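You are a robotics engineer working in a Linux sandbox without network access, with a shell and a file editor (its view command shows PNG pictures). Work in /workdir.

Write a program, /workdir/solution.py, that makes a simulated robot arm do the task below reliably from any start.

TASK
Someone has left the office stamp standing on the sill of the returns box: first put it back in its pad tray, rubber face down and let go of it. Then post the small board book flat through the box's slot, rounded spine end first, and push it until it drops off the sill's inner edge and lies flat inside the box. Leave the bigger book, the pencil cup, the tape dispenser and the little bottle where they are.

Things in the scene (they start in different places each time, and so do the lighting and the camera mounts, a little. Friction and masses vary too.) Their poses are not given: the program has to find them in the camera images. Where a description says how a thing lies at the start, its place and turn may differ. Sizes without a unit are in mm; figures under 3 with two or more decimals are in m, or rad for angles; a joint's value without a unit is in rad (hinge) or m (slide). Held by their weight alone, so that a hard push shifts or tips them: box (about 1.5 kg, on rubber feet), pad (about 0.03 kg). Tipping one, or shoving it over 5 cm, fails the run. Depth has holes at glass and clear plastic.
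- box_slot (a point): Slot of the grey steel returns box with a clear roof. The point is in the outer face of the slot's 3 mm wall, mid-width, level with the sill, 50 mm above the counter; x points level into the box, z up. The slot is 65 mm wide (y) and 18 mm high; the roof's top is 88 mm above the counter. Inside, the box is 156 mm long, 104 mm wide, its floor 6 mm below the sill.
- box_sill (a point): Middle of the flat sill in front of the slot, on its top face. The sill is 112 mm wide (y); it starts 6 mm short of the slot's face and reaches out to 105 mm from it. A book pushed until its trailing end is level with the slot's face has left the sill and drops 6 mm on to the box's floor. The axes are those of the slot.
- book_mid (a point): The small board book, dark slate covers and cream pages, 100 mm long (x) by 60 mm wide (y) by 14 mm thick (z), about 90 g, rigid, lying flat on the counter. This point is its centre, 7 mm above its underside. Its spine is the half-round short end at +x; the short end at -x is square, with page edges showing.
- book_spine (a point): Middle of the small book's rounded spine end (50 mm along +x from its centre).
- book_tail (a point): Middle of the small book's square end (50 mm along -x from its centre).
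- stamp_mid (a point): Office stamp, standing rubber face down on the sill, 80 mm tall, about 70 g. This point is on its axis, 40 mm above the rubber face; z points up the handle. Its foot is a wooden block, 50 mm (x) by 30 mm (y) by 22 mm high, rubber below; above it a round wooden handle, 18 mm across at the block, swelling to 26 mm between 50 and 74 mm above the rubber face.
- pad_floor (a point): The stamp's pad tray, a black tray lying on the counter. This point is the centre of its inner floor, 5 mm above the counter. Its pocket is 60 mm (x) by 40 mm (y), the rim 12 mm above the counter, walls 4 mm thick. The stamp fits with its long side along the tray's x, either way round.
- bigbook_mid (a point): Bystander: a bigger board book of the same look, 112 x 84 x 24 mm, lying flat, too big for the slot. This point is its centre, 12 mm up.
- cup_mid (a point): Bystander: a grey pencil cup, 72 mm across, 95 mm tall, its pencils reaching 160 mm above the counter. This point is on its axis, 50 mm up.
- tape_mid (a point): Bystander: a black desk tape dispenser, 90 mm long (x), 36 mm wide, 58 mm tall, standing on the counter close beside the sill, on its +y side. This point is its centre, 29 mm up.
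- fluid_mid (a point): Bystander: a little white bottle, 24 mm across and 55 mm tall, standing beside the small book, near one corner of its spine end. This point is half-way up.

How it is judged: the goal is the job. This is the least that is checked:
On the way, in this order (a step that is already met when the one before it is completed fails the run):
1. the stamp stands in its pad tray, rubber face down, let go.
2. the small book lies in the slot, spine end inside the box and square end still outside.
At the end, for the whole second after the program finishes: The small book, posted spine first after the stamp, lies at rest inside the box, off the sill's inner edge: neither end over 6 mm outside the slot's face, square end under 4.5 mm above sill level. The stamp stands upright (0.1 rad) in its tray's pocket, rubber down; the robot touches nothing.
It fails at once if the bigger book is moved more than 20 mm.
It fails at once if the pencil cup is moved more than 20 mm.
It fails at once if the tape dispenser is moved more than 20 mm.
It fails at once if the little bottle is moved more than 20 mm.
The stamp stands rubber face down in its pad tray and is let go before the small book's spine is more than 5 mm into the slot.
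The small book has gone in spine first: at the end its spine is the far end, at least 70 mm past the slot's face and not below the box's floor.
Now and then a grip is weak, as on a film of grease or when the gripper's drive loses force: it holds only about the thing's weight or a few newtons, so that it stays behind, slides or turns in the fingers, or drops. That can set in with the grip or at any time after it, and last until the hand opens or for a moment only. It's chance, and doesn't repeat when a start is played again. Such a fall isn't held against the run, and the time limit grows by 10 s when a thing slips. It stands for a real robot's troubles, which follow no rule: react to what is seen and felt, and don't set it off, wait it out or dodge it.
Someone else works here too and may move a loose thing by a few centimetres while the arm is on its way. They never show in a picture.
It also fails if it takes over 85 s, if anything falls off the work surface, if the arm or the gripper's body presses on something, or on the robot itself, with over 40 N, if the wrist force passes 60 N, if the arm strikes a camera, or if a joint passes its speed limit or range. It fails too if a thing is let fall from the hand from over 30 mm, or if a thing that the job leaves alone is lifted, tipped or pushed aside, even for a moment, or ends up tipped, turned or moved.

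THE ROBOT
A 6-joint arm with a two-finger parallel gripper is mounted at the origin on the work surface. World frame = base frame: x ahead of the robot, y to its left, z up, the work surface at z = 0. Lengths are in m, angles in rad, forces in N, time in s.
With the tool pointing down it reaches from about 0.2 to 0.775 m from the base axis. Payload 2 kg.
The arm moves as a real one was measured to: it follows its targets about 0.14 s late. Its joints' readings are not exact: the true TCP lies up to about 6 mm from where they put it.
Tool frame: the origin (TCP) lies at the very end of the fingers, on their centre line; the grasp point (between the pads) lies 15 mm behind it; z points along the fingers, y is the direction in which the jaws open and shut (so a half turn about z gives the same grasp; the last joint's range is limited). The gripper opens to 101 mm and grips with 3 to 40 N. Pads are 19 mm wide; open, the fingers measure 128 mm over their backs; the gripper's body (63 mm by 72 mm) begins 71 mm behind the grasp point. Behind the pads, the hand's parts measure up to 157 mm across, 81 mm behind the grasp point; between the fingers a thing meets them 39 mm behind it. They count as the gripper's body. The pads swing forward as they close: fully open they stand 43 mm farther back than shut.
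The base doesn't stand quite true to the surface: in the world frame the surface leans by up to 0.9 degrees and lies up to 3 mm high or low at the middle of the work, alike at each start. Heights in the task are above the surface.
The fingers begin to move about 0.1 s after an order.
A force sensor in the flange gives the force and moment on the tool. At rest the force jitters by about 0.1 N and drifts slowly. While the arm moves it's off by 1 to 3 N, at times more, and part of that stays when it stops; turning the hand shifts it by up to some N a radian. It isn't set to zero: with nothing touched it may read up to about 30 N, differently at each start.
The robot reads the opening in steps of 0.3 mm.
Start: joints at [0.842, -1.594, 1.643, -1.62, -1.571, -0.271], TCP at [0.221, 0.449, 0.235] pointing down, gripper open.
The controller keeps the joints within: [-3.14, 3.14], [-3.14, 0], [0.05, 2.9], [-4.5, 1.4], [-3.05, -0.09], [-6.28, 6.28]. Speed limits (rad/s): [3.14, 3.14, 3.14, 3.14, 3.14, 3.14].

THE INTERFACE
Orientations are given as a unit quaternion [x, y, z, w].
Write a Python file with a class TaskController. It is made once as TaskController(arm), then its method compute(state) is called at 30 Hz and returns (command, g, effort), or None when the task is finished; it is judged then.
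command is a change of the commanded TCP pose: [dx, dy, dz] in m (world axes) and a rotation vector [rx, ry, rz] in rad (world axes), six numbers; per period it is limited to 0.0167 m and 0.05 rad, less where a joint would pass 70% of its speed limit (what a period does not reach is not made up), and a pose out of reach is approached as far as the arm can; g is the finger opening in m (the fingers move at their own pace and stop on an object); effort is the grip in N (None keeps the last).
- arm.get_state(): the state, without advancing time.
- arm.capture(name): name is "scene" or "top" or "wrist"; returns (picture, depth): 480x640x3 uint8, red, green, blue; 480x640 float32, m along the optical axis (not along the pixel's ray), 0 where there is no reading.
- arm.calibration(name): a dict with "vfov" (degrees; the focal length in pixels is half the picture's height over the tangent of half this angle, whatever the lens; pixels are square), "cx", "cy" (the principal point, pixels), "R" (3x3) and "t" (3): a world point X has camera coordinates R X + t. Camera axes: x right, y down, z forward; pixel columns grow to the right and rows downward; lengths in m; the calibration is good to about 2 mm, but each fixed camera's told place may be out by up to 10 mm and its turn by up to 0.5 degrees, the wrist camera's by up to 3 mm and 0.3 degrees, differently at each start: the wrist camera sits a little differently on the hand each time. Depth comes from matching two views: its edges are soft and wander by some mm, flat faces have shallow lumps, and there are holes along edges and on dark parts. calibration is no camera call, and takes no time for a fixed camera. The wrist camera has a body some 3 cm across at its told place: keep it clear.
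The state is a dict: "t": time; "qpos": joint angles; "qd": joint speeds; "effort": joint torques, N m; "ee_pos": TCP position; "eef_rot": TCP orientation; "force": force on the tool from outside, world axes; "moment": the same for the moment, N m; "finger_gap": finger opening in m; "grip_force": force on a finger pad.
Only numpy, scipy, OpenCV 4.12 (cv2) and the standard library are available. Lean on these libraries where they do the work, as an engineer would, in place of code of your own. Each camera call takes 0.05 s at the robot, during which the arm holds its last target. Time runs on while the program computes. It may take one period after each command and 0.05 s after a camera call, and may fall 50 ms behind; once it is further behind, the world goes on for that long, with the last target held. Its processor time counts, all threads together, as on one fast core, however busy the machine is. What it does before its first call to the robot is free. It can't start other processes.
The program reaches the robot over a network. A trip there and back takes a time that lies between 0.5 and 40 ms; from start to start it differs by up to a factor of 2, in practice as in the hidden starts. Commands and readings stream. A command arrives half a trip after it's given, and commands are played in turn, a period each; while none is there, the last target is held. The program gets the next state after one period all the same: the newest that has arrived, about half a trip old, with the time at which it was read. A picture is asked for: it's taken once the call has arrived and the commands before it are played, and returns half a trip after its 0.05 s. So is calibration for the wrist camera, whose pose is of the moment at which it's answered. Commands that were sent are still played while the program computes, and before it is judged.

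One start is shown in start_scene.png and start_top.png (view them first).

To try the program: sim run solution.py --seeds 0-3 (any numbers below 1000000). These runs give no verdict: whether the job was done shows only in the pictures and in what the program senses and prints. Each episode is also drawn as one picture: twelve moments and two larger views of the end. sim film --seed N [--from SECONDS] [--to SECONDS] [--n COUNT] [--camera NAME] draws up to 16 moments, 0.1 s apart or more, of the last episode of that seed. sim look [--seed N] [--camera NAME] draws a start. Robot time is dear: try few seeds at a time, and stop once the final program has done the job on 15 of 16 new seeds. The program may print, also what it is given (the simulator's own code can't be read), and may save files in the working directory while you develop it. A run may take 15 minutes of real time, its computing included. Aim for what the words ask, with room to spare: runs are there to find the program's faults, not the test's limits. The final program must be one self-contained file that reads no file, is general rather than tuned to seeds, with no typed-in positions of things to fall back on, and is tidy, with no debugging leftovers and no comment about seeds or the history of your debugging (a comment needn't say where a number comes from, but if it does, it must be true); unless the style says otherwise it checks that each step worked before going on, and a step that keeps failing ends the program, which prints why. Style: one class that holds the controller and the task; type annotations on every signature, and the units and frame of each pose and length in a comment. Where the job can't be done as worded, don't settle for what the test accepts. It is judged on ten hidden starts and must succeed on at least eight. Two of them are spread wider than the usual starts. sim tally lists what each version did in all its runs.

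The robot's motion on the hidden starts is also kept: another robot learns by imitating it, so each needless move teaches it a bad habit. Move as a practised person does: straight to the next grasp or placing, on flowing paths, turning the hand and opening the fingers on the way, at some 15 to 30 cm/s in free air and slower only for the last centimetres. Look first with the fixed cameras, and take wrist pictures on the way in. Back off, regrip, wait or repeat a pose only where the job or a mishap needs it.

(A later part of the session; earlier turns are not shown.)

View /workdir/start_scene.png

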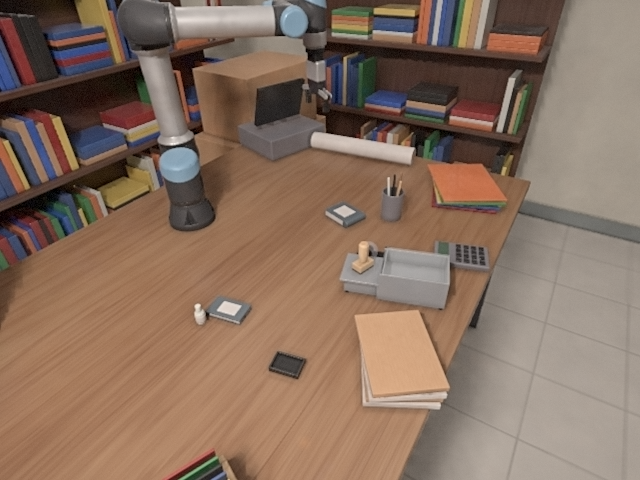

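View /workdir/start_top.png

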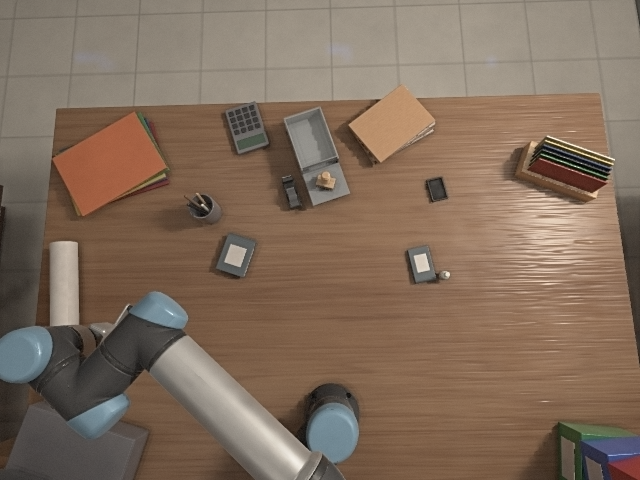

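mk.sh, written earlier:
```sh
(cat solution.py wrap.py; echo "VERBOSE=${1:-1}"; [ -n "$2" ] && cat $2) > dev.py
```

```bash
cd /workdir && wc -l solution.py && sed -n 1,520p solution.py
```

```bash
cd /workdir && sed -n 520,960p solution.py
```

```bash
cd /workdir && sed -n '960,$p' solution.py
```

```bash
cd /workdir && for f in v6.py v7.py v.py off.py load.py ed.py audit.py mk.sh wrap.py; do echo "== $f"; cat $f; done; ls data
```

```text
1330 solution.py
"""Put the stamp back in its tray, then post the small book through the returns box's slot.

Conventions: lengths in m, angles in rad, forces in N, times in s. A pose is a 4x4 matrix and
is given in the world (base) frame unless its comment names another frame. The things' frames:
  box    origin in the slot's outer face at sill level, x into the box, z up
  book   origin at its centre, x towards the spine, z out of the upper cover
  stamp  origin in the middle of the rubber face, x along the block, z up the handle
  tray   origin in the middle of its inner floor, x along the pocket, z up
"""
from collections import deque
from itertools import product
from types import SimpleNamespace
from typing import Any, Callable, Generator, Iterator, Sequence

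import cv2
import numpy as np
from scipy.ndimage import gaussian_filter1d
from scipy.optimize import least_squares
from scipy.spatial.transform import Rotation

Array = np.ndarray
Pose = np.ndarray                       # 4x4 rigid transform, m
View = SimpleNamespace                  # one picture with its geometry, see _look
Path = SimpleNamespace                  # a sampled TCP path with its speeds, see _lay_path
Motion = Generator[Array, None, Any]    # yields one command per control period


class TaskController:
    """Finds the things with the fixed cameras and homes in on them with the wrist camera."""

    # The things, m, each in its own frame; heights are above the counter.
    SILL_HEIGHT = 0.050
    SILL_SIZE = (0.099, 0.112)
    SILL_MIDDLE = -0.0555               # x in the box frame
    ROOF_HEIGHT = 0.088
    ROOF_SIZE = (0.162, 0.112)
    BOOK_SIZE = (0.100, 0.060)
    BOOK_THICKNESS = 0.014
    TRAY_SIZE = (0.068, 0.048)
    TRAY_FLOOR = 0.005
    TRAY_RIM = 0.012
    BLOCK_HALF = np.array([0.025, 0.015, 0.011])
    STAMP_HEIGHT = 0.080
    HANDLE_PROFILE = ((0.028, 0.050, 0.074, 0.080),     # z in the stamp frame
                      (0.009, 0.0127, 0.0127, 0.010))   # the handle's radius there
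    HANDLE_WIDTH = 0.026
    HANDLE_HOLD = 0.062                 # z of the middle of the swell in the stamp frame
    PENCIL_HEIGHT = 0.160
    TAPE_HEIGHT = 0.058

    # The hand, m in the tool frame.
    PAD_HALF_WIDTH = 0.0097
    FINGER_THICKNESS = 0.0135
    LINK_LENGTH = 0.055                 # of the links on which the pads swing
    LINK_SHUT_SINE = 0.058              # sine of the links' angle to z with the jaws shut
    OPEN_TIP_OUTLINE = -0.0465          # z where the wrist camera sees the open fingers end
    WRIST_BEHIND = 0.333                # from the TCP back to the arm's wrist

    # The part of the counter that is searched: a disc that covers the arm's reach, world, m.
    WORK_CENTRE = (0.45, 0.0, 0.0)
    WORK_RADIUS = 0.55

    # Motion.
    PERIOD = 1 / 30
    PICTURE_AGE = 0.052                 # s from the exposure to the state read after it
    FREE_SPEED = 0.28                   # m/s
    ACCELERATION = 0.9                  # m/s^2
    TURN_SPEED = 1.42                   # rad/s
    TURN_RADIUS = 0.12                  # m of path that one rad of turn counts for
    LEAN = 0.17                         # rad; lets the fingertips reach into the slot
    STAMP_GRIP = 12.0                   # N; a thing that is bumped slides before the arm suffers
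    BOOK_GRIP = 16.0                    # N
    TOUCH = 4.5                         # N that end a setting down
    BUMP = 7.0                          # N of unexpected force that stop a move
    TRIES = 6

    # The obstacle map, m.
    CELL = 0.005
    LAYER = 0.010
    SIDE_MARGIN = 0.025
    TOP_MARGIN = 0.012

    def __init__(self, arm: Any) -> None:
        self.arm = arm
        self.state: dict[str, Any] = {}
        self.forces: deque[Array] = deque(maxlen=8)     # latest readings, N, world axes
        self.target = np.eye(4)                         # commanded TCP pose
        self.home = np.eye(4)                           # TCP pose at the start
        self.opening = 0.101                            # commanded finger gap, m
        self.grip = self.STAMP_GRIP                     # commanded grip, N
        self.trail: deque[Array] = deque(maxlen=15)     # latest commanded TCP positions, world, m
        self.path = Path()
        self.speed = 0.0                                # along the path, m/s
        self.lenses: dict[str, SimpleNamespace] = {}
        self.mount = np.eye(4)                          # wrist camera's pose in the tool frame
        self.poses: dict[str, Pose] = {}                # where each thing was last seen
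        self.holding = ""                               # name of the thing in the hand
        self.held = np.eye(4)                           # its pose in the tool frame
        self.registered = False                         # whether the map matches the wrist view
        self.map_corner = np.array([-0.1, -0.7])        # world x, y of the map's first cell, m
        self.heights = np.zeros((210, 280), np.float32)  # obstacle tops above the counter, m
        self.room = np.zeros((0, 0, 0))                 # per layer and cell: m to an obstacle
        self.finders = {"box": self._find_box, "stamp": self._find_stamp,
                        "tray": self._find_tray, "book": self._find_book}
        self.commands = self._job()

    def compute(self, state: dict[str, Any]) -> tuple[Array, float, float] | None:
        """Return the next command, finger opening and grip, or None when finished."""
        self.state = state
        self.forces.append(np.asarray(state["force"]))
        command = next(self.commands, None)
        self.trail.append(self.target[:3, 3])
        return None if command is None else (command, self.opening, self.grip)

    # ------------------------------------------------------------------ the task

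    def _job(self) -> Motion:
        """The whole job. A RuntimeError is a mishap: its step is tried again, up to a limit."""
        self.home = self.target = self._tool(self.state)
        try:
            self._survey()
            yield from self._persist("stamp", self._return_stamp)
            yield from self._persist("book", self._post_book)
            print("Done: the stamp is in its tray and the book is in the box.")
        except RuntimeError as failure:
            print(f"Giving up: {failure}.")

    def _persist(self, name: str, step: Callable[[], Motion]) -> Motion:
        """Do the step for the named thing, recovering from mishaps."""
        for attempt in range(self.TRIES):
            try:
                if attempt:
                    yield from self._recover(name)
                yield from step()
                return
            except RuntimeError as mishap:
                print(f"{self.state['t']:.1f} s: {mishap}.")
        yield from self._brake()
        raise RuntimeError(f"{self.TRIES} tries with the {name} have failed")

    def _return_stamp(self) -> Motion:
        """Take the stamp, stand it in the tray and check that it is there."""
        if not self.holding:
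            if self._stamp_in_tray():
                return
            yield from self._pick_stamp()
        yield from self._place_stamp()

    def _post_book(self) -> Motion:
        """Take the book, start it into the slot and push it home."""
        if self.holding or not self._book_in_slot():
            if not self.holding:
                yield from self._pick_book()
            yield from self._feed_book()
        yield from self._push_book()

    def _pick_stamp(self) -> Motion:
        """Grip the handle in the way that suits the placing and the reach for the book as well."""
        def whole_effort(grasp: Pose) -> float:
            held = np.linalg.inv(grasp) @ self.poses["stamp"]
            return self._effort(grasp, self.target) + min(
                self._placing_effort(place, grasp) for place in self._stamp_placings(held))

        self._measure_room(with_stamp=False)
        self.opening, self.grip = 0.070, self.STAMP_GRIP
        self._plan(min(self._stamp_grasps(), key=whole_effort), descent=0.09, end_speed=0.08)
        for left in (0.11, 0.035):
            yield from self._advance(left)
            view = self._look("wrist")
            self._update_box(view)
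            if self._update("stamp", view, required=left < 0.1):
                self._steer(self._nearest(self._stamp_grasps()), done_by=0.010)
        yield from self._grasp("stamp", self.HANDLE_WIDTH)

    def _place_stamp(self) -> Motion:
        """Lower the stamp on to the tray's floor, let go and look at it on the way up."""
        goal = min(self._stamp_placings(self.held),
                   key=lambda place: self._placing_effort(place, self.target))
        self._plan(goal, lift=0.04, descent=0.085, end_speed=0.04, slow=0.012)
        for left in (0.09, 0.035):
            yield from self._advance(left)
            view = self._look("wrist")
            self._update_held(view)
            # A slanted hand, after standing a fallen stamp up, may well not see the tray.
            if self._update("tray", view, required=left < 0.05 and goal[2, 2] < -0.9):
                self._steer(self._nearest(self._stamp_placings(self.held)), done_by=0.012)
        yield from self._advance(0.012)
        if (yield from self._finish(self.TOUCH)):
            view = self._look("wrist")
            self._update_held(view)
            self.poses["stamp"] = view.tool @ self.held
            if not self._stamp_in_tray():
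                raise RuntimeError("the stamp touched down before it reached the tray's floor")
        yield from self._release(0.070)

        self._plan_to_book(lift=0.07, straight=0.035)
        yield from self._advance(self._left() - 0.04)
        view = self._look("wrist")
        self.poses["tray"] = self._seat(view, self.poses["tray"], self.TRAY_FLOOR)
        if not (self._update("stamp", view, reach=0.02) and self._stamp_in_tray()):
            raise RuntimeError("the stamp does not stand in the tray's pocket")

    def _plan_to_book(self, lift: float = 0.0, straight: float = 0.0) -> None:
        """Plan the way to the book, after a lift of which the first part is straight up (m)."""
        self._measure_room(with_stamp=True)
        grasp = self._book_grasp()
        cramped = self._crowding(grasp[None], self._hand_points(0.084), 0.008).any()
        self.opening, self.grip = 0.074 if cramped else 0.084, self.BOOK_GRIP
        self._plan(grasp, lift=lift, straight=straight, descent=0.09, end_speed=0.07)

    def _pick_book(self) -> Motion:
        """Grip the book across its width, near its middle."""
        if self.speed == 0.0:  # otherwise the hand is already on its way from the tray
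            self._plan_to_book()
        for left in (0.10, 0.025):
            yield from self._advance(left)
            if self._update("book", self._look("wrist"), required=left < 0.1):
                self._steer(self._book_grasp(), done_by=0.005)
        yield from self._grasp("book", self.BOOK_SIZE[1])

    def _feed_book(self) -> Motion:
        """Carry the book to the sill, slide its spine into the slot and let go."""
        def hand_at(spine: float) -> Pose:
            # The spine is at this x in the box frame, the underside 2 mm above the sill.
            book = self._pose((spine - self.BOOK_SIZE[0] / 2, 0, 0.002 + self.BOOK_THICKNESS / 2))
            return self.poses["box"] @ book @ np.linalg.inv(self.held)

        def tips() -> Array:
            # The fingertips' two edges in the book frame, m.
            return self._apply(np.linalg.inv(self.held), self._hand_points(self.BOOK_SIZE[1])[[0, 8]])

        def fed() -> Pose:
            return hand_at(min(self.BOOK_SIZE[0] / 2 - tips()[:, 0].max() - 0.012, 0.035))

        x, y, z = self._apply(np.linalg.inv(self.poses["box"]) @ self.target @ self.held,
                              (self.BOOK_SIZE[0] / 2, 0, 0))
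        if -0.005 < x < 0.02 and abs(y) < 0.02 and z < 0.015:  # picked up with its spine under the lip
            self._withdraw(back=x + 0.02, up=0.004, level=True)
            yield from self._finish(self.BUMP)
        before = hand_at(-0.028)
        slide = np.linalg.norm(fed()[:3, 3] - before[:3, 3])
        self._plan(before, lift=0.04, descent=0.06, onward=fed(), end_speed=0.07, slow=slide)
        for left in (slide + 0.06, slide + 0.004):
            yield from self._advance(left)
            view = self._look("wrist")
            self._update_held(view)
            self._update_box(view, required=left < slide + 0.05)
            if not (self.held[0, 0] > 0 and -0.1 < self._lean_on_book() < 0.5
                    and tips()[:, 0].max() < 0.025 and tips()[:, 2].min() > -self.BOOK_THICKNESS / 2):
                yield from self._set_book_down()
                raise RuntimeError("the book has shifted in the fingers")
            self._steer(fed(), done_by=slide - 0.018)
        if (yield from self._finish(self.BUMP)):
            raise RuntimeError("the book caught on the slot")
        yield from self._release(0.074)

    def _set_book_down(self) -> Motion:
        """Lay the held book on the sill, clear of the slot, to take a new grip."""
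        yield from self._brake()
        lean = np.clip(self._lean_on_book(), -0.4, 0.7)
        hand = self._pose(rotvec=(0, -lean, 0)) @ self._downward(0)  # in the box frame
        outline = self._apply(hand, np.vstack([self._held_points(),
                                               self._hand_points(self.BOOK_SIZE[1])]))
        hand[:3, 3] = (-0.068 - (hand @ self.held)[0, 3], 0, 0.002 - outline[:, 2].min())
        self._plan(self.poses["box"] @ hand, lift=0.01, descent=0.02, end_speed=0.02)
        yield from self._finish(self.TOUCH)
        yield from self._release(0.084)

    def _lean_on_book(self) -> float:
        """How far the hand leans back from the held book's normal, away from the camera, rad."""
        return np.arctan2(self.held[0, 2], -self.held[2, 2])

    def _push_book(self) -> Motion:
        """Loop round behind the book's square end and push it in with the fingertips."""
        gap = 0.016

        def hand_at(front: float, above: float) -> Pose:
            # The fingertips' front edge is at x = front, their middle at z = above (box frame).
            return self.poses["box"] @ self._leaning((front - self.PAD_HALF_WIDTH, 0, above),
                                                     self.LEAN, gap)

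        tail = self._book_in_box()[0, 3] - self.BOOK_SIZE[0] / 2
        if np.linalg.norm(self.target[:3, 3] - self.poses["book"][:3, 3]) > 0.05:
            self._plan(hand_at(tail + 0.03, 0.035), descent=0.04)
            yield from self._finish(settle=False)
        start, over = self.target[:3, 3], hand_at(tail - 0.028, 0.026)[:3, 3]
        rise = np.array([*(0.85 * start[:2] + 0.15 * over[:2]), max(start[2], over[2])])
        # The square end tips up once the book's middle is in, then sinks; the tips follow it.
        stroke = [hand_at(tail - 0.022, 0.008), hand_at(-0.035, 0.007), hand_at(0.0012, 0.0035)]
        self.path = self._lay_path([start, rise, over, *(pose[:3, 3] for pose in stroke)],
                                   stroke[-1], straight=0.0, settle=0.02 - tail)
        self._pace(end_speed=0.04, slow=0.010, speed=0.13)
        whole = self._left()
        yield from self._advance(whole - 0.025)
        self.opening = gap
        yield from self._advance(whole - 0.06)
        view = self._look("wrist")
        self._update_box(view)
        self._update("book", view, required=True)
        if not self._book_in_slot() or self._book_in_box()[0, 3] < tail + 0.04:
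            raise RuntimeError("the book does not lie in the slot where it was left")
        self._steer(hand_at(0.0012, 0.0035), done_by=0.03)
        yield from self._finish(self.BUMP)

        self._withdraw(back=0.04, up=0.08)
        yield from self._finish()
        view = self._look("wrist")
        self._update_box(view, required=True)
        if len(self._book_on_sill(view)) > 2:
            raise RuntimeError("the book still rests on the sill")

    def _grasp(self, name: str, width: float) -> Motion:
        """End the approach, close the fingers and check that they hold something this wide (m)."""
        if (yield from self._finish(self.BUMP, settle=False)):
            raise RuntimeError(f"the hand bumped into something at the {name}")
        self.opening = 0.0
        gaps = deque([np.inf] * 3, maxlen=3)
        for period in range(45):
            yield np.zeros(6)
            gaps.append(self.state["finger_gap"])
            if period > 6 and gaps[0] - gaps[-1] < 0.0005:
                break
        if abs(gaps[-1] - width) > 0.004:
            raise RuntimeError(f"the fingers closed to {gaps[-1] * 1000:.0f} mm on the {name}")
        self.holding = name
        self.target = self._tool(self.state)
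        self.held = np.linalg.inv(self.target) @ self.poses[name]

    def _release(self, opening: float) -> Motion:
        """Open to the given gap (m) and return once the fingers are off the thing."""
        name, width = self.holding, self.state["finger_gap"]
        self.poses[name] = self._tool(self.state) @ self.held
        self.holding, self.opening = "", opening
        for _ in range(30):
            yield np.zeros(6)
            if self.state["finger_gap"] > width + 0.002:
                return
        raise RuntimeError(f"the fingers did not let go of the {name}")

    def _check_going(self) -> None:
        """Raise a mishap if the fingers have closed on nothing or the arm has left its path."""
        if self.holding and self.state["finger_gap"] < {"stamp": 0.014, "book": 0.05}[self.holding]:
            name, self.holding = self.holding, ""
            self.poses[name] = self._tool(self.state) @ self.held
            raise RuntimeError(f"the {name} slipped out of the fingers")
        if self._strayed():
            raise RuntimeError("the arm cannot follow its path")

    def _recover(self, name: str) -> Motion:
        """Stop, draw back and, unless the named thing is still in the hand, find it again."""
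        x, y, z = (np.linalg.inv(self.poses["box"]) @ self.target)[:3, 3]
        at_slot = -0.11 < x < 0 and abs(y) < 0.03 and z < 0.02
        if not self.holding and not at_slot:
            self.opening = 0.084
        yield from self._brake()
        up = 0.04 if self.holding else np.clip(0.15 - self.target[2, 3], 0.02, 0.09)
        self._withdraw(max(x + 0.075, 0.0) * at_slot, up, level=bool(self.holding))
        yield from self._finish()
        if not self.holding:
            yield from self._search(name)
        elif (name == "stamp" and not self._update("tray", self._look("wrist"))
              and self.target[2, 2] < -0.9):
            # The stamp itself may hide the tray.
            steps = ((-0.06, 0, 0), (0, 0.07, 0), (0, -0.07, 0))
            self._plan(min((self.target @ self._pose(step) for step in steps),
                           key=lambda pose: self._effort(pose, self.target)))
            yield from self._finish()
            self._update("tray", self._look("wrist"), reach=0.15, required=True)

    def _search(self, name: str) -> Motion:
        """Find a lost thing: from here, from above where it was, or with the arm out of the way."""
        above = self._pose((*self.poses[name][:2, 3], 0.26)) @ self._downward(self._yaw(self.target))
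        for lookout in (None, above, self.home):
            if lookout is not None:
                self._plan(lookout)
                yield from self._finish()
            view = self._look("wrist")
            self._update_box(view)
            if self._update(name, view, reach=0.18) or any(
                    self._update(name, self._look(camera), reach=self.WORK_RADIUS)
                    for camera in ("top", "scene")):
                return
        raise RuntimeError(f"the {name} is nowhere to be seen")

    # ------------------------------------------------------------------ grasps and placings

    def _stamp_grasps(self) -> list[Pose]:
        """TCP poses that grip the handle: along it if it stands, aslant if it has fallen over."""
        axis = self.poses["stamp"][:3, 2]
        hold = self._apply(self.poses["stamp"], (0, 0, self.HANDLE_HOLD))
        tilt = np.arccos(np.clip(axis[2], -1, 1))
        hinge = np.cross((0, 0, 1), axis) / max(np.sin(tilt), 1e-9)
        if tilt < 0.45:
            depth, leans, yaws = 0.015, [tilt], np.arange(0, 2 * np.pi, np.pi / 12)
        else:
            # Some of the tilt now and the rest the other way at the tray stands the stamp up.
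            heading = np.arctan2(axis[1], axis[0])
            depth, leans, yaws = 0.005, [0.5 * tilt, 0.33 * tilt], (heading, heading + np.pi)
        reach = self._pose((0, 0, depth + self._retraction(self.HANDLE_WIDTH)))
        return [self._pose(hold, lean * hinge) @ self._downward(yaw) @ reach
                for lean, yaw in product(leans, yaws)]

    def _stamp_placings(self, held: Pose) -> list[Pose]:
        """TCP poses that stand the stamp (held: its pose in the tool frame) in the tray."""
        return [self.poses["tray"] @ self._pose((0, 0, 0.0003), (0, 0, yaw)) @ np.linalg.inv(held)
                for yaw in (0, np.pi)]

    def _placing_effort(self, place: Pose, start: Pose) -> float:
        """_effort plus the turn on to the book, and more if the tray would be hard to see."""
        travel = (place - start)[:2, 3]
        trailing = max(0.0, -place[:2, 0] @ travel / max(np.linalg.norm(travel), 0.1))
        to_book = self._angle(self.poses["book"] @ self._downward(0), place)
        return (self._effort(place, start, margin=0.045) + to_book ** 2 + 3 * trailing ** 2
                + 10 * max(place[2, 0], 0.0))

    def _book_grasp(self) -> Pose:
        """The TCP pose that grips the book with the camera over its spine, where it sees the slot.

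        The middle is best, where the book's weight cannot turn it; another place or lean is taken
        if a neighbour is in the way.
        """
        grasps = []
        for along, lean in product((0, -0.01, -0.02, 0.01), (self.LEAN, 0, 2 * self.LEAN)):
            tips = 0.0025 + self.PAD_HALF_WIDTH * np.sin(lean) - self.BOOK_THICKNESS / 2
            grasp = self.poses["book"] @ self._leaning((along, 0, tips), lean, self.BOOK_SIZE[1])
            unusual = (along / 0.012) ** 2 + ((lean - self.LEAN) / self.LEAN) ** 2
            grasps.append((unusual + self._effort(grasp, grasp), grasp))
        return min(grasps, key=lambda option: option[0])[1]

    def _leaning(self, tips: Sequence[float], lean: float, gap: float) -> Pose:
        """The TCP pose with the fingertips at a point (m), the hand leaning back towards -x (rad)."""
        return (self._pose(tips, (0, -lean, 0)) @ self._downward(0)
                @ self._pose((0, 0, self._retraction(gap))))

    def _book_in_box(self) -> Pose:
        """The book's pose in the box frame."""
        return np.linalg.inv(self.poses["box"]) @ self.poses["book"]

    def _book_in_slot(self) -> bool:
        """Whether the book lies on the sill with its spine in the slot."""
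        book = self._book_in_box()
        spine = self._apply(book, (self.BOOK_SIZE[0] / 2, 0, 0))
        return bool(book[0, 0] > 0.98 and spine[0] > 0.004 and book[0, 3] < 0.05
                    and abs(spine[1]) < 0.012 and abs(book[2, 3] - self.BOOK_THICKNESS / 2) < 0.008)

    def _stamp_in_tray(self) -> bool:
        """Whether the stamp stands upright on the tray's floor."""
        stamp = np.linalg.inv(self.poses["tray"]) @ self.poses["stamp"]
        return bool(stamp[2, 2] > np.cos(0.08) and abs(stamp[2, 3]) < 0.003
                    and np.abs(stamp[:2, 3]).max() < 0.009)

    def _effort(self, pose: Pose, start: Pose, margin: float = 0.02) -> float:
        """A cost for a TCP pose: the turn from `start`, obstacles within `margin` m, overreach."""
        crowding = self._crowding(pose[None], self._hand_points(0.075), margin).sum()
        wrist = np.linalg.norm(self._apply(pose, (0, 0, -self.WRIST_BEHIND))[:2])
        return self._angle(pose, start) ** 2 + 10 * crowding + 300 * max(0, wrist - 0.78, 0.26 - wrist)

    def _nearest(self, poses: Sequence[Pose]) -> Pose:
        """Of these TCP poses, the one turned least from the pose the path ends in."""
        return min(poses, key=lambda pose: self._angle(pose, self.path.goal))

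    def _retraction(self, gap: float) -> float:
        """How far behind the TCP the fingertips stand at a finger gap, m."""
        sine = min(self.LINK_SHUT_SINE + gap / 2 / self.LINK_LENGTH, 1.0)
        return self.LINK_LENGTH * (np.sqrt(1 - self.LINK_SHUT_SINE ** 2) - np.sqrt(1 - sine ** 2))

    # ------------------------------------------------------------------ paths

    def _plan(self, goal: Pose, lift: float = 0.0, straight: float = 0.012, descent: float = 0.0,
              onward: Pose | None = None, end_speed: float = 0.1, slow: float = 0.015) -> None:
        """Plan the shortest arch to a TCP pose that keeps clear of the obstacles.

        It rises by at least `lift`, the first `straight` of it vertically, comes down by at least
        `descent`, may slide `onward` to a second pose, and takes the last `slow` at `end_speed`
        (all m or m/s).
        """
        start, end = self.target[:3, 3], goal[:3, 3]
        beyond = [] if onward is None else [onward[:3, 3]]
        slide = sum(np.linalg.norm(point - end) for point in beyond)
        side = np.cross((0, 0, 1), end - start) / max(np.linalg.norm((end - start)[:2]), 0.2)
        routes = {}
        for first, last, bow in product((0, 0.12, 0.16, 0.21, 0.25), (0, 0.16, 0.21, 0.25),
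                                        (0, -0.08, 0.08, -0.15, 0.15)):
            first, last = max(first, start[2] + lift), max(last, end[2] + descent)
            top, over = np.array([*start[:2], first]), np.array([*end[:2], last])
            via = (top + over) / 2 + bow * side
            if bow == 0 or np.linalg.norm(via[:2]) > 0.3:
                routes[first, last, bow] = np.array([start, top, *[via] * (bow != 0), over, end])

        def length(corners: Array) -> float:
            return np.linalg.norm(np.diff(corners, axis=0), axis=1).sum()

        points = np.vstack([self._hand_points(0.06 if self.holding else 0.085), self._held_points()])
        least = np.inf
        for corners in sorted(routes.values(), key=length):
            if length(corners) > least:
                break
            path = self._lay_path([*corners, *beyond], goal if onward is None else onward,
                                  straight, settle=slide + descent / 2)
            arch = path.poses[path.length < path.length[-1] - slide - 0.012 * bool(beyond)][::4]
            swept = arch[:, :2, :3] @ points.T + arch[:, :2, 3:]
            sideways = np.linalg.norm(np.diff(swept, axis=0), axis=1)
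            crowding = self._crowding(arch[1:], points, self.SIDE_MARGIN)
            radii = np.linalg.norm(arch[:, :2, 3], axis=1)
            cost = (length(corners) + 12 * (crowding * sideways).max(axis=1).sum()
                    + 3 * (min(radii[0], radii[-1], 0.3) - min(radii.min(), 0.3)))
            if cost < least:
                least, self.path = cost, path
        self._pace(end_speed, slow)

    def _withdraw(self, back: float, up: float, level: bool = False) -> None:
        """Plan a move back from the slot and up (m); if `level`, wholly back before it rises."""
        start = self.target[:3, 3]
        behind = start - back * self.poses["box"][:3, 0]
        corner = behind if level else (start + behind) / 2
        goal = self.target.copy()
        goal[:3, 3] = behind + (0, 0, up)
        self.path = self._lay_path([start, corner, goal[:3, 3]], goal, back * level * 0.7, 0.0)
        self._pace(self.FREE_SPEED, 0.0)
```

```text

    def _lay_path(self, corners: Sequence[Array], goal: Pose, straight: float,
                  settle: float) -> Path:
        """Sample a path through rounded corners (world, m) from the commanded pose to `goal`.

        The first `straight` m are not rounded; the hand turns between there and `settle` m from
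        the end. The path has the TCP `poses` and the `length` up to each, m.
        """
        corners = np.array(corners)
        distinct = np.linalg.norm(np.diff(corners, axis=0), axis=1) > 1e-4
        corners = np.vstack([corners[0], corners[1:][distinct] if distinct.any() else corners[-1]])
        legs = np.maximum(np.linalg.norm(np.diff(corners, axis=0), axis=1), 1e-6)
        rounding = np.minimum(np.column_stack([legs, legs]) / 2, 0.12)  # at each leg's two ends
        rounding[0, 1] = np.clip(legs[0] - straight, 0, 0.12)
        ends_level = abs(corners[-1, 2] - corners[-2, 2]) < legs[-1] / 2
        rounding[-1, 0] = min(legs[-1] * 0.65, 0.016 if ends_level else 0.06)
        share = np.linspace(0, 1, 24)[:, None]
        outline = [corners[:1]]
        for i in range(1, len(legs)):
            before = corners[i] + (corners[i - 1] - corners[i]) * rounding[i - 1, 1] / legs[i - 1]
            after = corners[i] + (corners[i + 1] - corners[i]) * rounding[i, 0] / legs[i]
            outline.append((1 - share) ** 2 * before + 2 * share * (1 - share) * corners[i]
                           + share ** 2 * after)
        outline = np.vstack([*outline, corners[-1:]])
        run = self._running_sum(np.linalg.norm(np.diff(outline, axis=0), axis=1) + 1e-9)
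        length = np.linspace(0, run[-1], max(int(run[-1] / 0.003), 30))

        # The turn is a spin about the vertical, within the last joint's range, and a small tilt.
        quaternion = Rotation.from_matrix(goal[:3, :3] @ self.target[:3, :3].T).as_quat(True)
        spin = 2 * np.arctan2(quaternion[2], quaternion[3])
        swing = np.arctan2(goal[1, 3], goal[0, 3]) - np.arctan2(corners[0, 1], corners[0, 0])
        last_joint = self.state["qpos"][5] + swing - spin
        if abs(last_joint) > 5.6:
            spin += 2 * np.pi * np.sign(last_joint)
        tilt = self._rotvec((self._pose(rotvec=(0, 0, -spin)) @ goal)[:3, :3] @ self.target[:3, :3].T)
        first, last = min(straight, run[-1] / 4), max(run[-1] - settle, run[-1] / 2)
        ramp = (last - first) / 5
        turned = np.cumsum(self._ease(length, first, first + ramp) - self._ease(length, last - ramp, last))
        turned /= turned[-1]
        poses = np.tile(np.eye(4), (len(length), 1, 1))
        poses[:, :3, :3] = (Rotation.from_rotvec(np.outer(turned, (0, 0, spin))).as_matrix()
                            @ Rotation.from_rotvec(np.outer(turned, tilt)).as_matrix()
                            @ self.target[:3, :3])
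        poses[:, :3, 3] = np.column_stack([np.interp(length, run, axis) for axis in outline.T])
        return Path(poses=poses, length=length, goal=goal, index=0.0)

    def _pace(self, end_speed: float, slow: float, speed: float = FREE_SPEED) -> None:
        """Limit the path to `speed`, easing down to `end_speed` for the last `slow` m (m/s)."""
        path = self.path
        easing = np.interp(path.length[-1] - slow - path.length, (0, 0.03, 0.08, 0.12),
                           (end_speed, 0.13, 0.19, self.FREE_SPEED))
        path.caps = np.clip(easing, end_speed, speed)
        self._limit_speeds()

    def _limit_speeds(self) -> None:
        """Work out how fast each part of the path may be taken, given its bends and turns."""
        path = self.path
        moves = np.diff(path.poses[:, :3, 3], axis=0)
        turns = Rotation.from_matrix(
            path.poses[1:, :3, :3] @ path.poses[:-1, :3, :3].transpose(0, 2, 1)).as_rotvec()
        swings = np.diff(np.arctan2(path.poses[:, 1, 3], path.poses[:, 0, 3]))
        upright = path.poses[1:, 2, 2] ** 2  # a slanted hand needs more of the wrist's joints
        both = np.hstack([moves, turns * self.TURN_RADIUS])
        steps = np.linalg.norm(both, axis=1) + 1e-9
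        durations = np.max([np.linalg.norm(moves, axis=1) / path.caps[1:],
                            np.linalg.norm(turns, axis=1) / self.TURN_SPEED / upright,
                            np.linalg.norm(turns[:, :2], axis=1) / 0.7,
                            np.abs(swings) / 1.4,
                            np.abs(turns[:, 2] - swings) / 1.8], axis=0) + 1e-9
        bends = np.linalg.norm(np.gradient(both / steps[:, None], axis=0), axis=1) / steps
        limits = np.minimum(steps / durations,
                            np.sqrt(1.2 / (gaussian_filter1d(bends, 1.5) + 1e-6)))
        path.progress = self._running_sum(steps)  # m, turning included
        braking = np.append(limits, 0.0) ** 2 + 2 * self.ACCELERATION * path.progress
        path.squared_limits = (np.minimum.accumulate(braking[::-1])[::-1]
                               - 2 * self.ACCELERATION * path.progress)

    def _steer(self, goal: Pose, done_by: float) -> None:
        """Bend the rest of the path to end in `goal`, finishing `done_by` m before its end."""
        path = self.path
        if self._angle(goal, path.goal) > 0.8:
            raise RuntimeError("the hand would have to turn too far at the last moment")
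        here = np.interp(path.index, np.arange(len(path.length)), path.length)
        there = min(max(path.length[-1] - done_by, here + 0.012), path.length[-1])
        share = self._ease(path.length, here, there)[:, None]
        change = goal @ np.linalg.inv(path.goal)
        points = path.poses[:, :3, 3]
        points += share * (self._apply(change, points) - points)
        path.poses[:, :3, :3] = (Rotation.from_rotvec(share * self._rotvec(change[:3, :3])).as_matrix()
                                 @ path.poses[:, :3, :3])
        path.goal = goal
        self._limit_speeds()

    def _step(self, braking: bool = False) -> Array:
        """The command that moves one period along the path."""
        path = self.path
        samples = np.arange(len(path.length))
        progress = np.interp(path.index, samples, path.progress)
        ahead = progress + self.speed * self.PERIOD / 2
        limit = 0.0 if braking else np.sqrt(
            max(np.interp(ahead, path.progress, path.squared_limits), 0.01 ** 2))
        gain = self.ACCELERATION * self.PERIOD
        self.speed = float(np.clip(limit, self.speed - 2 * gain, self.speed + gain))
        path.index = np.interp(progress + self.speed * self.PERIOD, path.progress, samples)
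        if path.index == samples[-1]:
            self.speed = 0.0
        first = min(int(path.index), len(samples) - 2)
        return self._command(self._between(*path.poses[first:first + 2], path.index - first))

    def _command(self, pose: Pose) -> Array:
        """The command that moves the target to a TCP pose, or as far as one period allows."""
        move = pose[:3, 3] - self.target[:3, 3]
        turn = self._rotvec(pose[:3, :3] @ self.target[:3, :3].T)
        command = np.concatenate([move, turn]) / max(
            1.0, np.linalg.norm(move) / 0.016, np.linalg.norm(turn) / 0.0495)
        moved = self._pose(self.target[:3, 3] + command[:3], command[3:])
        moved[:3, :3] = moved[:3, :3] @ self.target[:3, :3]
        self.target = moved
        return command

    def _left(self) -> float:
        """The length of path still to go, m."""
        length = self.path.length
        return length[-1] - np.interp(self.path.index, np.arange(len(length)), length)

    def _advance(self, left: float) -> Motion:
        """Follow the path until `left` m of it remain."""
        while self._left() > left:
            yield self._step()
            self._check_going()

    def _finish(self, limit: float = np.inf, settle: bool = True) -> Motion:
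        """Follow the path to its end; ease off and return True if the force changes by `limit` N."""
        resting = np.median(self.forces, axis=0)
        waited = 0
        while self._left() > 0 or (settle and waited < 30 and np.linalg.norm(
                self.state["ee_pos"] - self.target[:3, 3]) > 0.0006):
            waited += self._left() == 0
            if waited == 15:  # a joint limit has cut the move short: make up the rest
                self.target = self._tool(self.state)
            yield self._step()
            self._check_going()
            push = (self.forces[-1] + self.forces[-2]) / 2 - resting
            if np.linalg.norm(push) > limit:
                self.speed = 0.0
                eased = self._pose(0.001 * push / np.linalg.norm(push)) @ self._tool(self.state)
                for _ in range(4):
                    yield self._command(eased)
                return True
        return False

    def _brake(self) -> Motion:
        """Come to rest along the path, and take up from where the arm really is."""
        while self.speed > 0:
            yield self._step(braking=True)
        if self._strayed():
            for _ in range(12):
                yield np.zeros(6)
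            self.target = self._tool(self.state)
            self.trail.clear()

    def _strayed(self) -> bool:
        """Whether the arm is off its commanded path, as when a pose was out of reach."""
        return all(np.linalg.norm(point - self.state["ee_pos"]) > 0.015 for point in self.trail)

    # ------------------------------------------------------------------ obstacles

    def _map_obstacles(self, views: Sequence[View]) -> None:
        """Note the height of all that stands on the counter, but for the stamp and flat things."""
        square = np.ones((3, 3))
        for view in views:
            arm = cv2.dilate(((view.height > 0.19) & (view.depth > 0)).astype(np.uint8), square,
                             iterations=5) > 0
            solid = (view.height > 0.019) & (view.depth > 0) & ~arm
            if view.close:
                solid &= cv2.morphologyEx(view.depth, cv2.MORPH_GRADIENT, square) < 0.006
            points = np.column_stack([view.points[solid][:, :2], view.height[solid]])
            if view is views[0]:
                # A hole in the overhead depth is clear plastic, such as the roll of tape.
                holes = cv2.morphologyEx((view.depth == 0).astype(np.uint8), cv2.MORPH_OPEN, square)
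                rays = view.lens.rays[(holes > 0) & ~arm] @ view.camera[:3, :3].T
                clear = view.camera[:3, 3] + rays * (self.TAPE_HEIGHT - view.camera[2, 3]) / rays[:, 2:]
                points = np.vstack([points, clear])
            cells = ((points[:, :2] - self.map_corner) / self.CELL).astype(int)
            inside = ((cells >= 0) & (cells < self.heights.shape)).all(axis=1)
            np.maximum.at(self.heights, tuple(cells[inside].T), points[inside, 2])
        sill = self.poses["box"] @ self._pose((self.SILL_MIDDLE, 0, 0))
        roof = self.poses["box"] @ self._pose((self.ROOF_SIZE[0] / 2, 0, 0))
        for pose, size in ((sill, self.SILL_SIZE), (roof, self.ROOF_SIZE)):
            self._mark(self.heights, pose, np.add(size, 0.02), 0.0)
        # Depth blunts thin things, so the bottle and the pencils are built up to their full height.
        cup = cv2.morphologyEx((self.heights > 0.075).astype(np.uint8), cv2.MORPH_CLOSE, square,
                               iterations=4)
        self.heights[self.heights > 0.032] = np.maximum(self.heights[self.heights > 0.032],
                                                        self.TAPE_HEIGHT)
        self.heights[cv2.dilate(cup, cv2.getStructuringElement(cv2.MORPH_ELLIPSE, (5, 5))) > 0] = self.PENCIL_HEIGHT
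        self._mark(self.heights, sill, self.SILL_SIZE, self.SILL_HEIGHT)
        self._mark(self.heights, roof, self.ROOF_SIZE, self.ROOF_HEIGHT)

    def _mark(self, heights: Array, pose: Pose, size: Sequence[float], height: float) -> None:
        """Set a map to a height (m) within a rectangle of this size (m) around a pose."""
        cells = (self._apply(pose, self._corners(size))[:, :2] - self.map_corner) / self.CELL
        cv2.fillConvexPoly(heights, cells[:, ::-1].astype(np.int32), height)

    def _measure_room(self, with_stamp: bool) -> None:
        """For each layer of the map, the level distance from each cell to an obstacle."""
        heights = self.heights.copy()
        if with_stamp:
            self._mark(heights, self.poses["tray"], self.TRAY_SIZE, self.TRAY_FLOOR + self.STAMP_HEIGHT)
        tops = np.where(heights > 0, heights + self.TOP_MARGIN, -1)
        self.room = self.CELL * np.array([
            cv2.distanceTransform((tops < level).astype(np.uint8), cv2.DIST_L2, 3)
            for level in np.arange(22) * self.LAYER])

    def _crowding(self, poses: Array, points: Array, margin: float) -> Array:
        """For TCP poses and tool-frame points: 0 if `margin` m clear, up to 1 in an obstacle."""
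        world = (poses[:, :3, :3] @ points.T + poses[:, :3, 3:]).transpose(0, 2, 1)
        cells = np.dstack([world[..., 2] / self.LAYER + 0.5,
                           (world[..., :2] - self.map_corner) / self.CELL]).astype(int)
        cells = np.clip(cells, 0, np.array(self.room.shape) - 1)
        room = self.room[cells[..., 0], cells[..., 1], cells[..., 2]]
        return np.clip(1 - room / margin, 0, 1) ** 2

    def _hand_points(self, gap: float) -> Array:
        """Points that outline the fingers, their links, the body and the camera (tool frame, m)."""
        tips = -self._retraction(gap)
        fingers = [(x, side * (gap / 2 + out), tips - back)
                   for x in (-0.01, 0.01) for side in (-1, 1)
                   for out, back in ((0, 0), (self.FINGER_THICKNESS, 0), (0.02, 0.04), (0.03, 0.055))]
        body = list(product((-0.036, 0, 0.036), (-0.036, 0, 0.036), (-0.086,)))
        camera = self.mount[:3, 3] + list(product((-0.045, -0.015, 0.018), (-0.018, 0.018), (0.018,)))
        return np.vstack([fingers, body, camera])

    def _held_points(self) -> Array:
        """Points on the underside of the thing in the hand (tool frame, m)."""
        if not self.holding:
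            return np.zeros((0, 3))
        half = (self.BLOCK_HALF * (1, 1, 0) if self.holding == "stamp"
                else np.array([*self.BOOK_SIZE, self.BOOK_THICKNESS]) / 2)
        return self._apply(self.held, half * list(product((-1, -0.33, 0.33, 1), (-1, 0, 1), (-1,))))

    # ------------------------------------------------------------------ cameras

    def _survey(self) -> None:
        """Calibrate the wrist camera on the fingers, find all four things and map the obstacles."""
        self.mount = np.linalg.inv(self.target) @ self._lens("wrist").pose
        views = [self._look("top"), self._look("wrist", calibrate=True)]
        everywhere = self._pose(self.WORK_CENTRE)
        for camera in range(3):
            if camera == 2:
                views.append(self._look("scene"))
            view = views[camera]
            if "box" not in self.poses and camera != 1:
                self._find_roof(view, everywhere)
            searches = dict.fromkeys(("book", "tray"), (everywhere, self.WORK_RADIUS))
            if "box" in self.poses:
                searches["stamp"] = (self.poses["box"] @ self._pose((self.SILL_MIDDLE, 0, 0)), 0.08)
            for name in [name for name in searches if name not in self.poses]:
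                pose = self.finders[name](view, *searches[name])
                if pose is not None:
                    self.poses[name] = self._towards_bottle(view, pose) if name == "book" else pose
            if len(self.poses) == len(self.finders):
                self._map_obstacles(views)
                return
        raise RuntimeError(f"no camera shows the {' or '.join(self.finders.keys() - self.poses)}")

    def _lens(self, camera: str) -> SimpleNamespace:
        """A camera's `focal` length and `centre` (px), pixel `rays` (its frame) and told `pose`."""
        if camera not in self.lenses:
            told = self.arm.calibration(camera)
            focal = 240 / np.tan(np.radians(told["vfov"]) / 2)
            centre = np.array([told["cx"], told["cy"]])
            columns, rows = np.meshgrid((np.arange(640) - centre[0]) / focal,
                                        (np.arange(480) - centre[1]) / focal)
            from_world = self._pose(told["t"])
            from_world[:3, :3] = told["R"]
            self.lenses[camera] = SimpleNamespace(
                focal=focal, centre=centre, pose=np.linalg.inv(from_world),
                rays=np.dstack([columns, rows, np.ones_like(rows)]).astype(np.float32))
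        return self.lenses[camera]

    def _look(self, camera: str, calibrate: bool = False) -> View:
        """Take a picture.

        The view has the `camera`, `tool` and `counter` poses and, per pixel: `depth` (m, 0 on the
        hand), world `points` (m), `height` above the counter (m), `warmth` (red less blue, 1 on
        the counter) and whether it is `wooden` in hue.
        """
        lens = self._lens(camera)
        before = self.arm.get_state()
        picture, depth = self.arm.capture(camera)
        after = self.arm.get_state()
        tool = self._between(self._tool(before), self._tool(after),
                             max(0.0, 1 - self.PICTURE_AGE / max(after["t"] - before["t"], 1e-3)))
        view = View(lens=lens, tool=tool, camera=lens.pose, depth=cv2.medianBlur(depth, 3),
                    close=camera == "wrist")
        seen = cv2.multiply(lens.rays, cv2.merge([view.depth] * 3))
        red, green, blue = (channel.astype(np.float32) for channel in cv2.split(picture))
        if view.close:
            if calibrate:
                self._calibrate_mount(seen, red, after["finger_gap"])
            view.camera = tool @ self.mount
            view.depth[self._hand_mask(seen, after["finger_gap"])] = 0

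        warmth = red - blue
        hue = cv2.blur(warmth / (red + green + blue + 15), (3, 3))
        sparse = np.s_[::10, ::10]
        points = self._apply(view.camera, seen[sparse])
        bare = ((view.depth[sparse] > 0) & (hue[sparse] > 0.06) & (np.abs(points[..., 2]) < 0.035)
                & (np.linalg.norm(points[..., :2], axis=-1) < 0.9))
        if bare.sum() < 40:
            raise RuntimeError(f"the {camera} camera does not show the counter")
        level = self._pose((0, 0, np.median(points[bare][:, 2])))
        view.counter = self._fit_plane(points[bare], level, (0.02, 0.01, 0.005, 0.004, 0.003))
        if not view.close:
            # A fixed camera is off by more than the counter is, so its counter is put at z = 0.
            view.camera, view.counter = np.linalg.inv(view.counter) @ view.camera, np.eye(4)
        view.warmth = warmth / np.median(warmth[sparse][bare])
        view.wooden = hue > 0.48 * np.percentile(hue[sparse][bare], 80)
        view.points = cv2.transform(seen, view.camera[:3])
        normal = view.counter[:3, 2]
        view.height = view.points @ normal.astype(np.float32) - float(normal @ view.counter[:3, 3])
        return view

    def _calibrate_mount(self, seen: Array, red: Array, gap: float) -> None:
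        """Shift the wrist camera's told place so that the open fingers appear where they are."""
        lens = self._lens("wrist")
        points = self._apply(self.mount, seen[240:].reshape(-1, 3))
        x, y, _ = points[np.abs(points[:, 2] - self.OPEN_TIP_OUTLINE + 0.014) < 0.008].T
        middle = gap / 2 + 0.006
        inner = [y[(np.abs(y - side * gap / 2) < 0.005) & (np.abs(x) < 0.005)] for side in (-1, 1)]
        front = x[(np.abs(np.abs(y) - middle) < 0.002) & (np.abs(x - self.PAD_HALF_WIDTH) < 0.006)]
        if min(map(len, [*inner, front])) < 20:
            return
        self.mount[:2, 3] -= (np.median(front) - self.PAD_HALF_WIDTH,
                              (np.median(inner[0]) + np.median(inner[1])) / 2)
        along = np.arange(-0.007, 0.007, 0.0001)
        across = [side * middle + offset for side in (-1, 1) for offset in (-0.002, 0, 0.002)]
        lines = [[(self.PAD_HALF_WIDTH, y, self.OPEN_TIP_OUTLINE + z) for z in along] for y in across]
        pixels, _ = self._project(lens, self.mount, np.array(lines))
        brightness = cv2.remap(red, pixels, None, cv2.INTER_LINEAR).mean(axis=0)
        self.mount[2, 3] -= np.clip(along[gaussian_filter1d(brightness, 5, order=1).argmax()],
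                                    -0.0035, 0.0035)

    def _hand_mask(self, seen: Array, gap: float) -> Array:
        """The wrist picture's pixels that show the hand, from its points (camera frame, m)."""
        x, y, z = cv2.split(cv2.transform(seen, self.mount[:3]))
        beside = (np.abs(y) > gap / 2 - 0.0015) & (z < 0.003 - float(self._retraction(gap)))
        hand = (beside & (np.abs(x) < 0.014)) | ((z < -0.06) & (np.abs(x) < 0.04))
        return cv2.dilate(hand.astype(np.uint8), np.ones((7, 7))) > 0

    def _project(self, lens: SimpleNamespace, camera: Pose, points: Array) -> tuple[Array, Array]:
        """Pixels and depths (m) of points (m) given in the same frame as the camera's pose."""
        local = self._apply(np.linalg.inv(camera), points).astype(np.float32)
        depth = np.maximum(local[..., 2], 0.01)
        return (local[..., :2] / depth[..., None] * lens.focal + lens.centre).astype(np.float32), depth

    def _sample(self, view: View, frame: Pose, points: Array) -> tuple[Array, Array]:
        """What a view shows at a grid of points (m, in `frame`).

        Returns how far above each point the seen surface lies along the frame's z (m, NaN if
        unknown) and the warmth there (NaN outside the picture).
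        """
        camera = np.linalg.inv(frame) @ view.camera
        pixels, depth = self._project(view.lens, camera, points)
        reading = cv2.remap(view.depth, pixels, None, cv2.INTER_NEAREST)
        above = (camera[2, 3] - points[..., 2]) * (1 - reading / depth)
        return (np.where(reading > 0, above, np.nan),
                cv2.remap(view.warmth, pixels, None, cv2.INTER_LINEAR, borderValue=np.nan))

    # ------------------------------------------------------------------ finding things

    def _update(self, name: str, view: View, reach: float = 0.07, required: bool = False) -> bool:
        """Look for a thing within `reach` m of where it was; return whether it was found."""
        pose = self.finders[name](view, self.poses[name], reach)
        if pose is not None:
            self.poses[name] = pose
        elif required:
            raise RuntimeError(f"the wrist camera does not show the {name} where it should be")
        return pose is not None

    def _update_box(self, view: View, required: bool = False) -> None:
        """Refine the box's pose; the first sighting also takes out the fixed camera's offset."""
        before = self.poses["box"]
        if self._update("box", view, 0.04, required) and not self.registered:
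            self.registered = True
            offset = (self.poses["box"] - before)[:2, 3]
            if np.linalg.norm(offset) < 0.025:
                self.map_corner += offset
                for name in ("tray", "book"):
                    self.poses[name][:2, 3] += offset

    def _update_held(self, view: View) -> None:
        """Measure how the thing sits in the fingers."""
        pose = self.finders[self.holding](view, view.tool @ self.held, 0.03)
        if pose is None:
            return
        held = np.linalg.inv(view.tool) @ pose
        if self.holding == "book":
            # The jaws centre the book and square it; it can only slide and pitch between them.
            pitch = np.arctan2(-held[0, 2], -held[2, 2])
            held = (self._pose((held[0, 3], 0, held[2, 3]), (0, pitch, 0))
                    @ self._downward(0 if held[0, 0] > 0 else np.pi))
        self.held = held

    def _find_roof(self, view: View, around: Pose) -> None:
        """Find the box by the hole its clear roof leaves in the depth, and the sill at one end."""
        def hole(above: Array, warmth: Array) -> Array:
            return np.where(np.isnan(above) & np.isfinite(warmth), 1, -1)

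        def sill_share(box: Pose) -> float:
            above, _ = self._sample(view, box, self._grid((-0.09, -0.02), (-0.045, 0.045), 0.005))
            return np.mean(np.abs(above) < 0.008)

        roof = self._seat(view, around, self.ROOF_HEIGHT)
        for reach in (0.4, 0.02):
            roof = self._match_rectangle(view, roof, self.ROOF_SIZE, reach, hole)
            if roof is None:
                return
        to_slot = self._pose((-self.ROOF_SIZE[0] / 2, 0, self.SILL_HEIGHT - self.ROOF_HEIGHT))
        box = max((roof @ self._pose(rotvec=(0, 0, yaw)) @ to_slot for yaw in (0, np.pi)),
                  key=sill_share)
        if sill_share(box) > 0.2:
            self.poses["box"] = box

    def _find_box(self, view: View, guess: Pose, reach: float) -> Pose | None:
        """The box's pose, from the outline of its sill."""
        to_sill = self._pose((self.SILL_MIDDLE, 0, 0))
        sill = self._match_rectangle(view, self._seat(view, guess @ to_sill, self.SILL_HEIGHT),
                                     self.SILL_SIZE, reach, self._face(0.005, 0.005, np.inf), turn=0.2)
        if sill is None:
            return None
        sill = self._snap_to_edges(view, sill, self.SILL_SIZE, self.SILL_HEIGHT, 0.002, by_colour=True)
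        return sill @ np.linalg.inv(to_sill)

    def _find_tray(self, view: View, guess: Pose, reach: float) -> Pose | None:
        """The tray's pose, from the outline of its rim."""
        if "book" in self.poses:
            # The small book is about as high and as grey, so it is painted over as counter.
            corners = self._apply(self.poses["book"], self._corners(self.BOOK_SIZE))
            outline = self._project(view.lens, view.camera, corners)[0].astype(np.int32)
```

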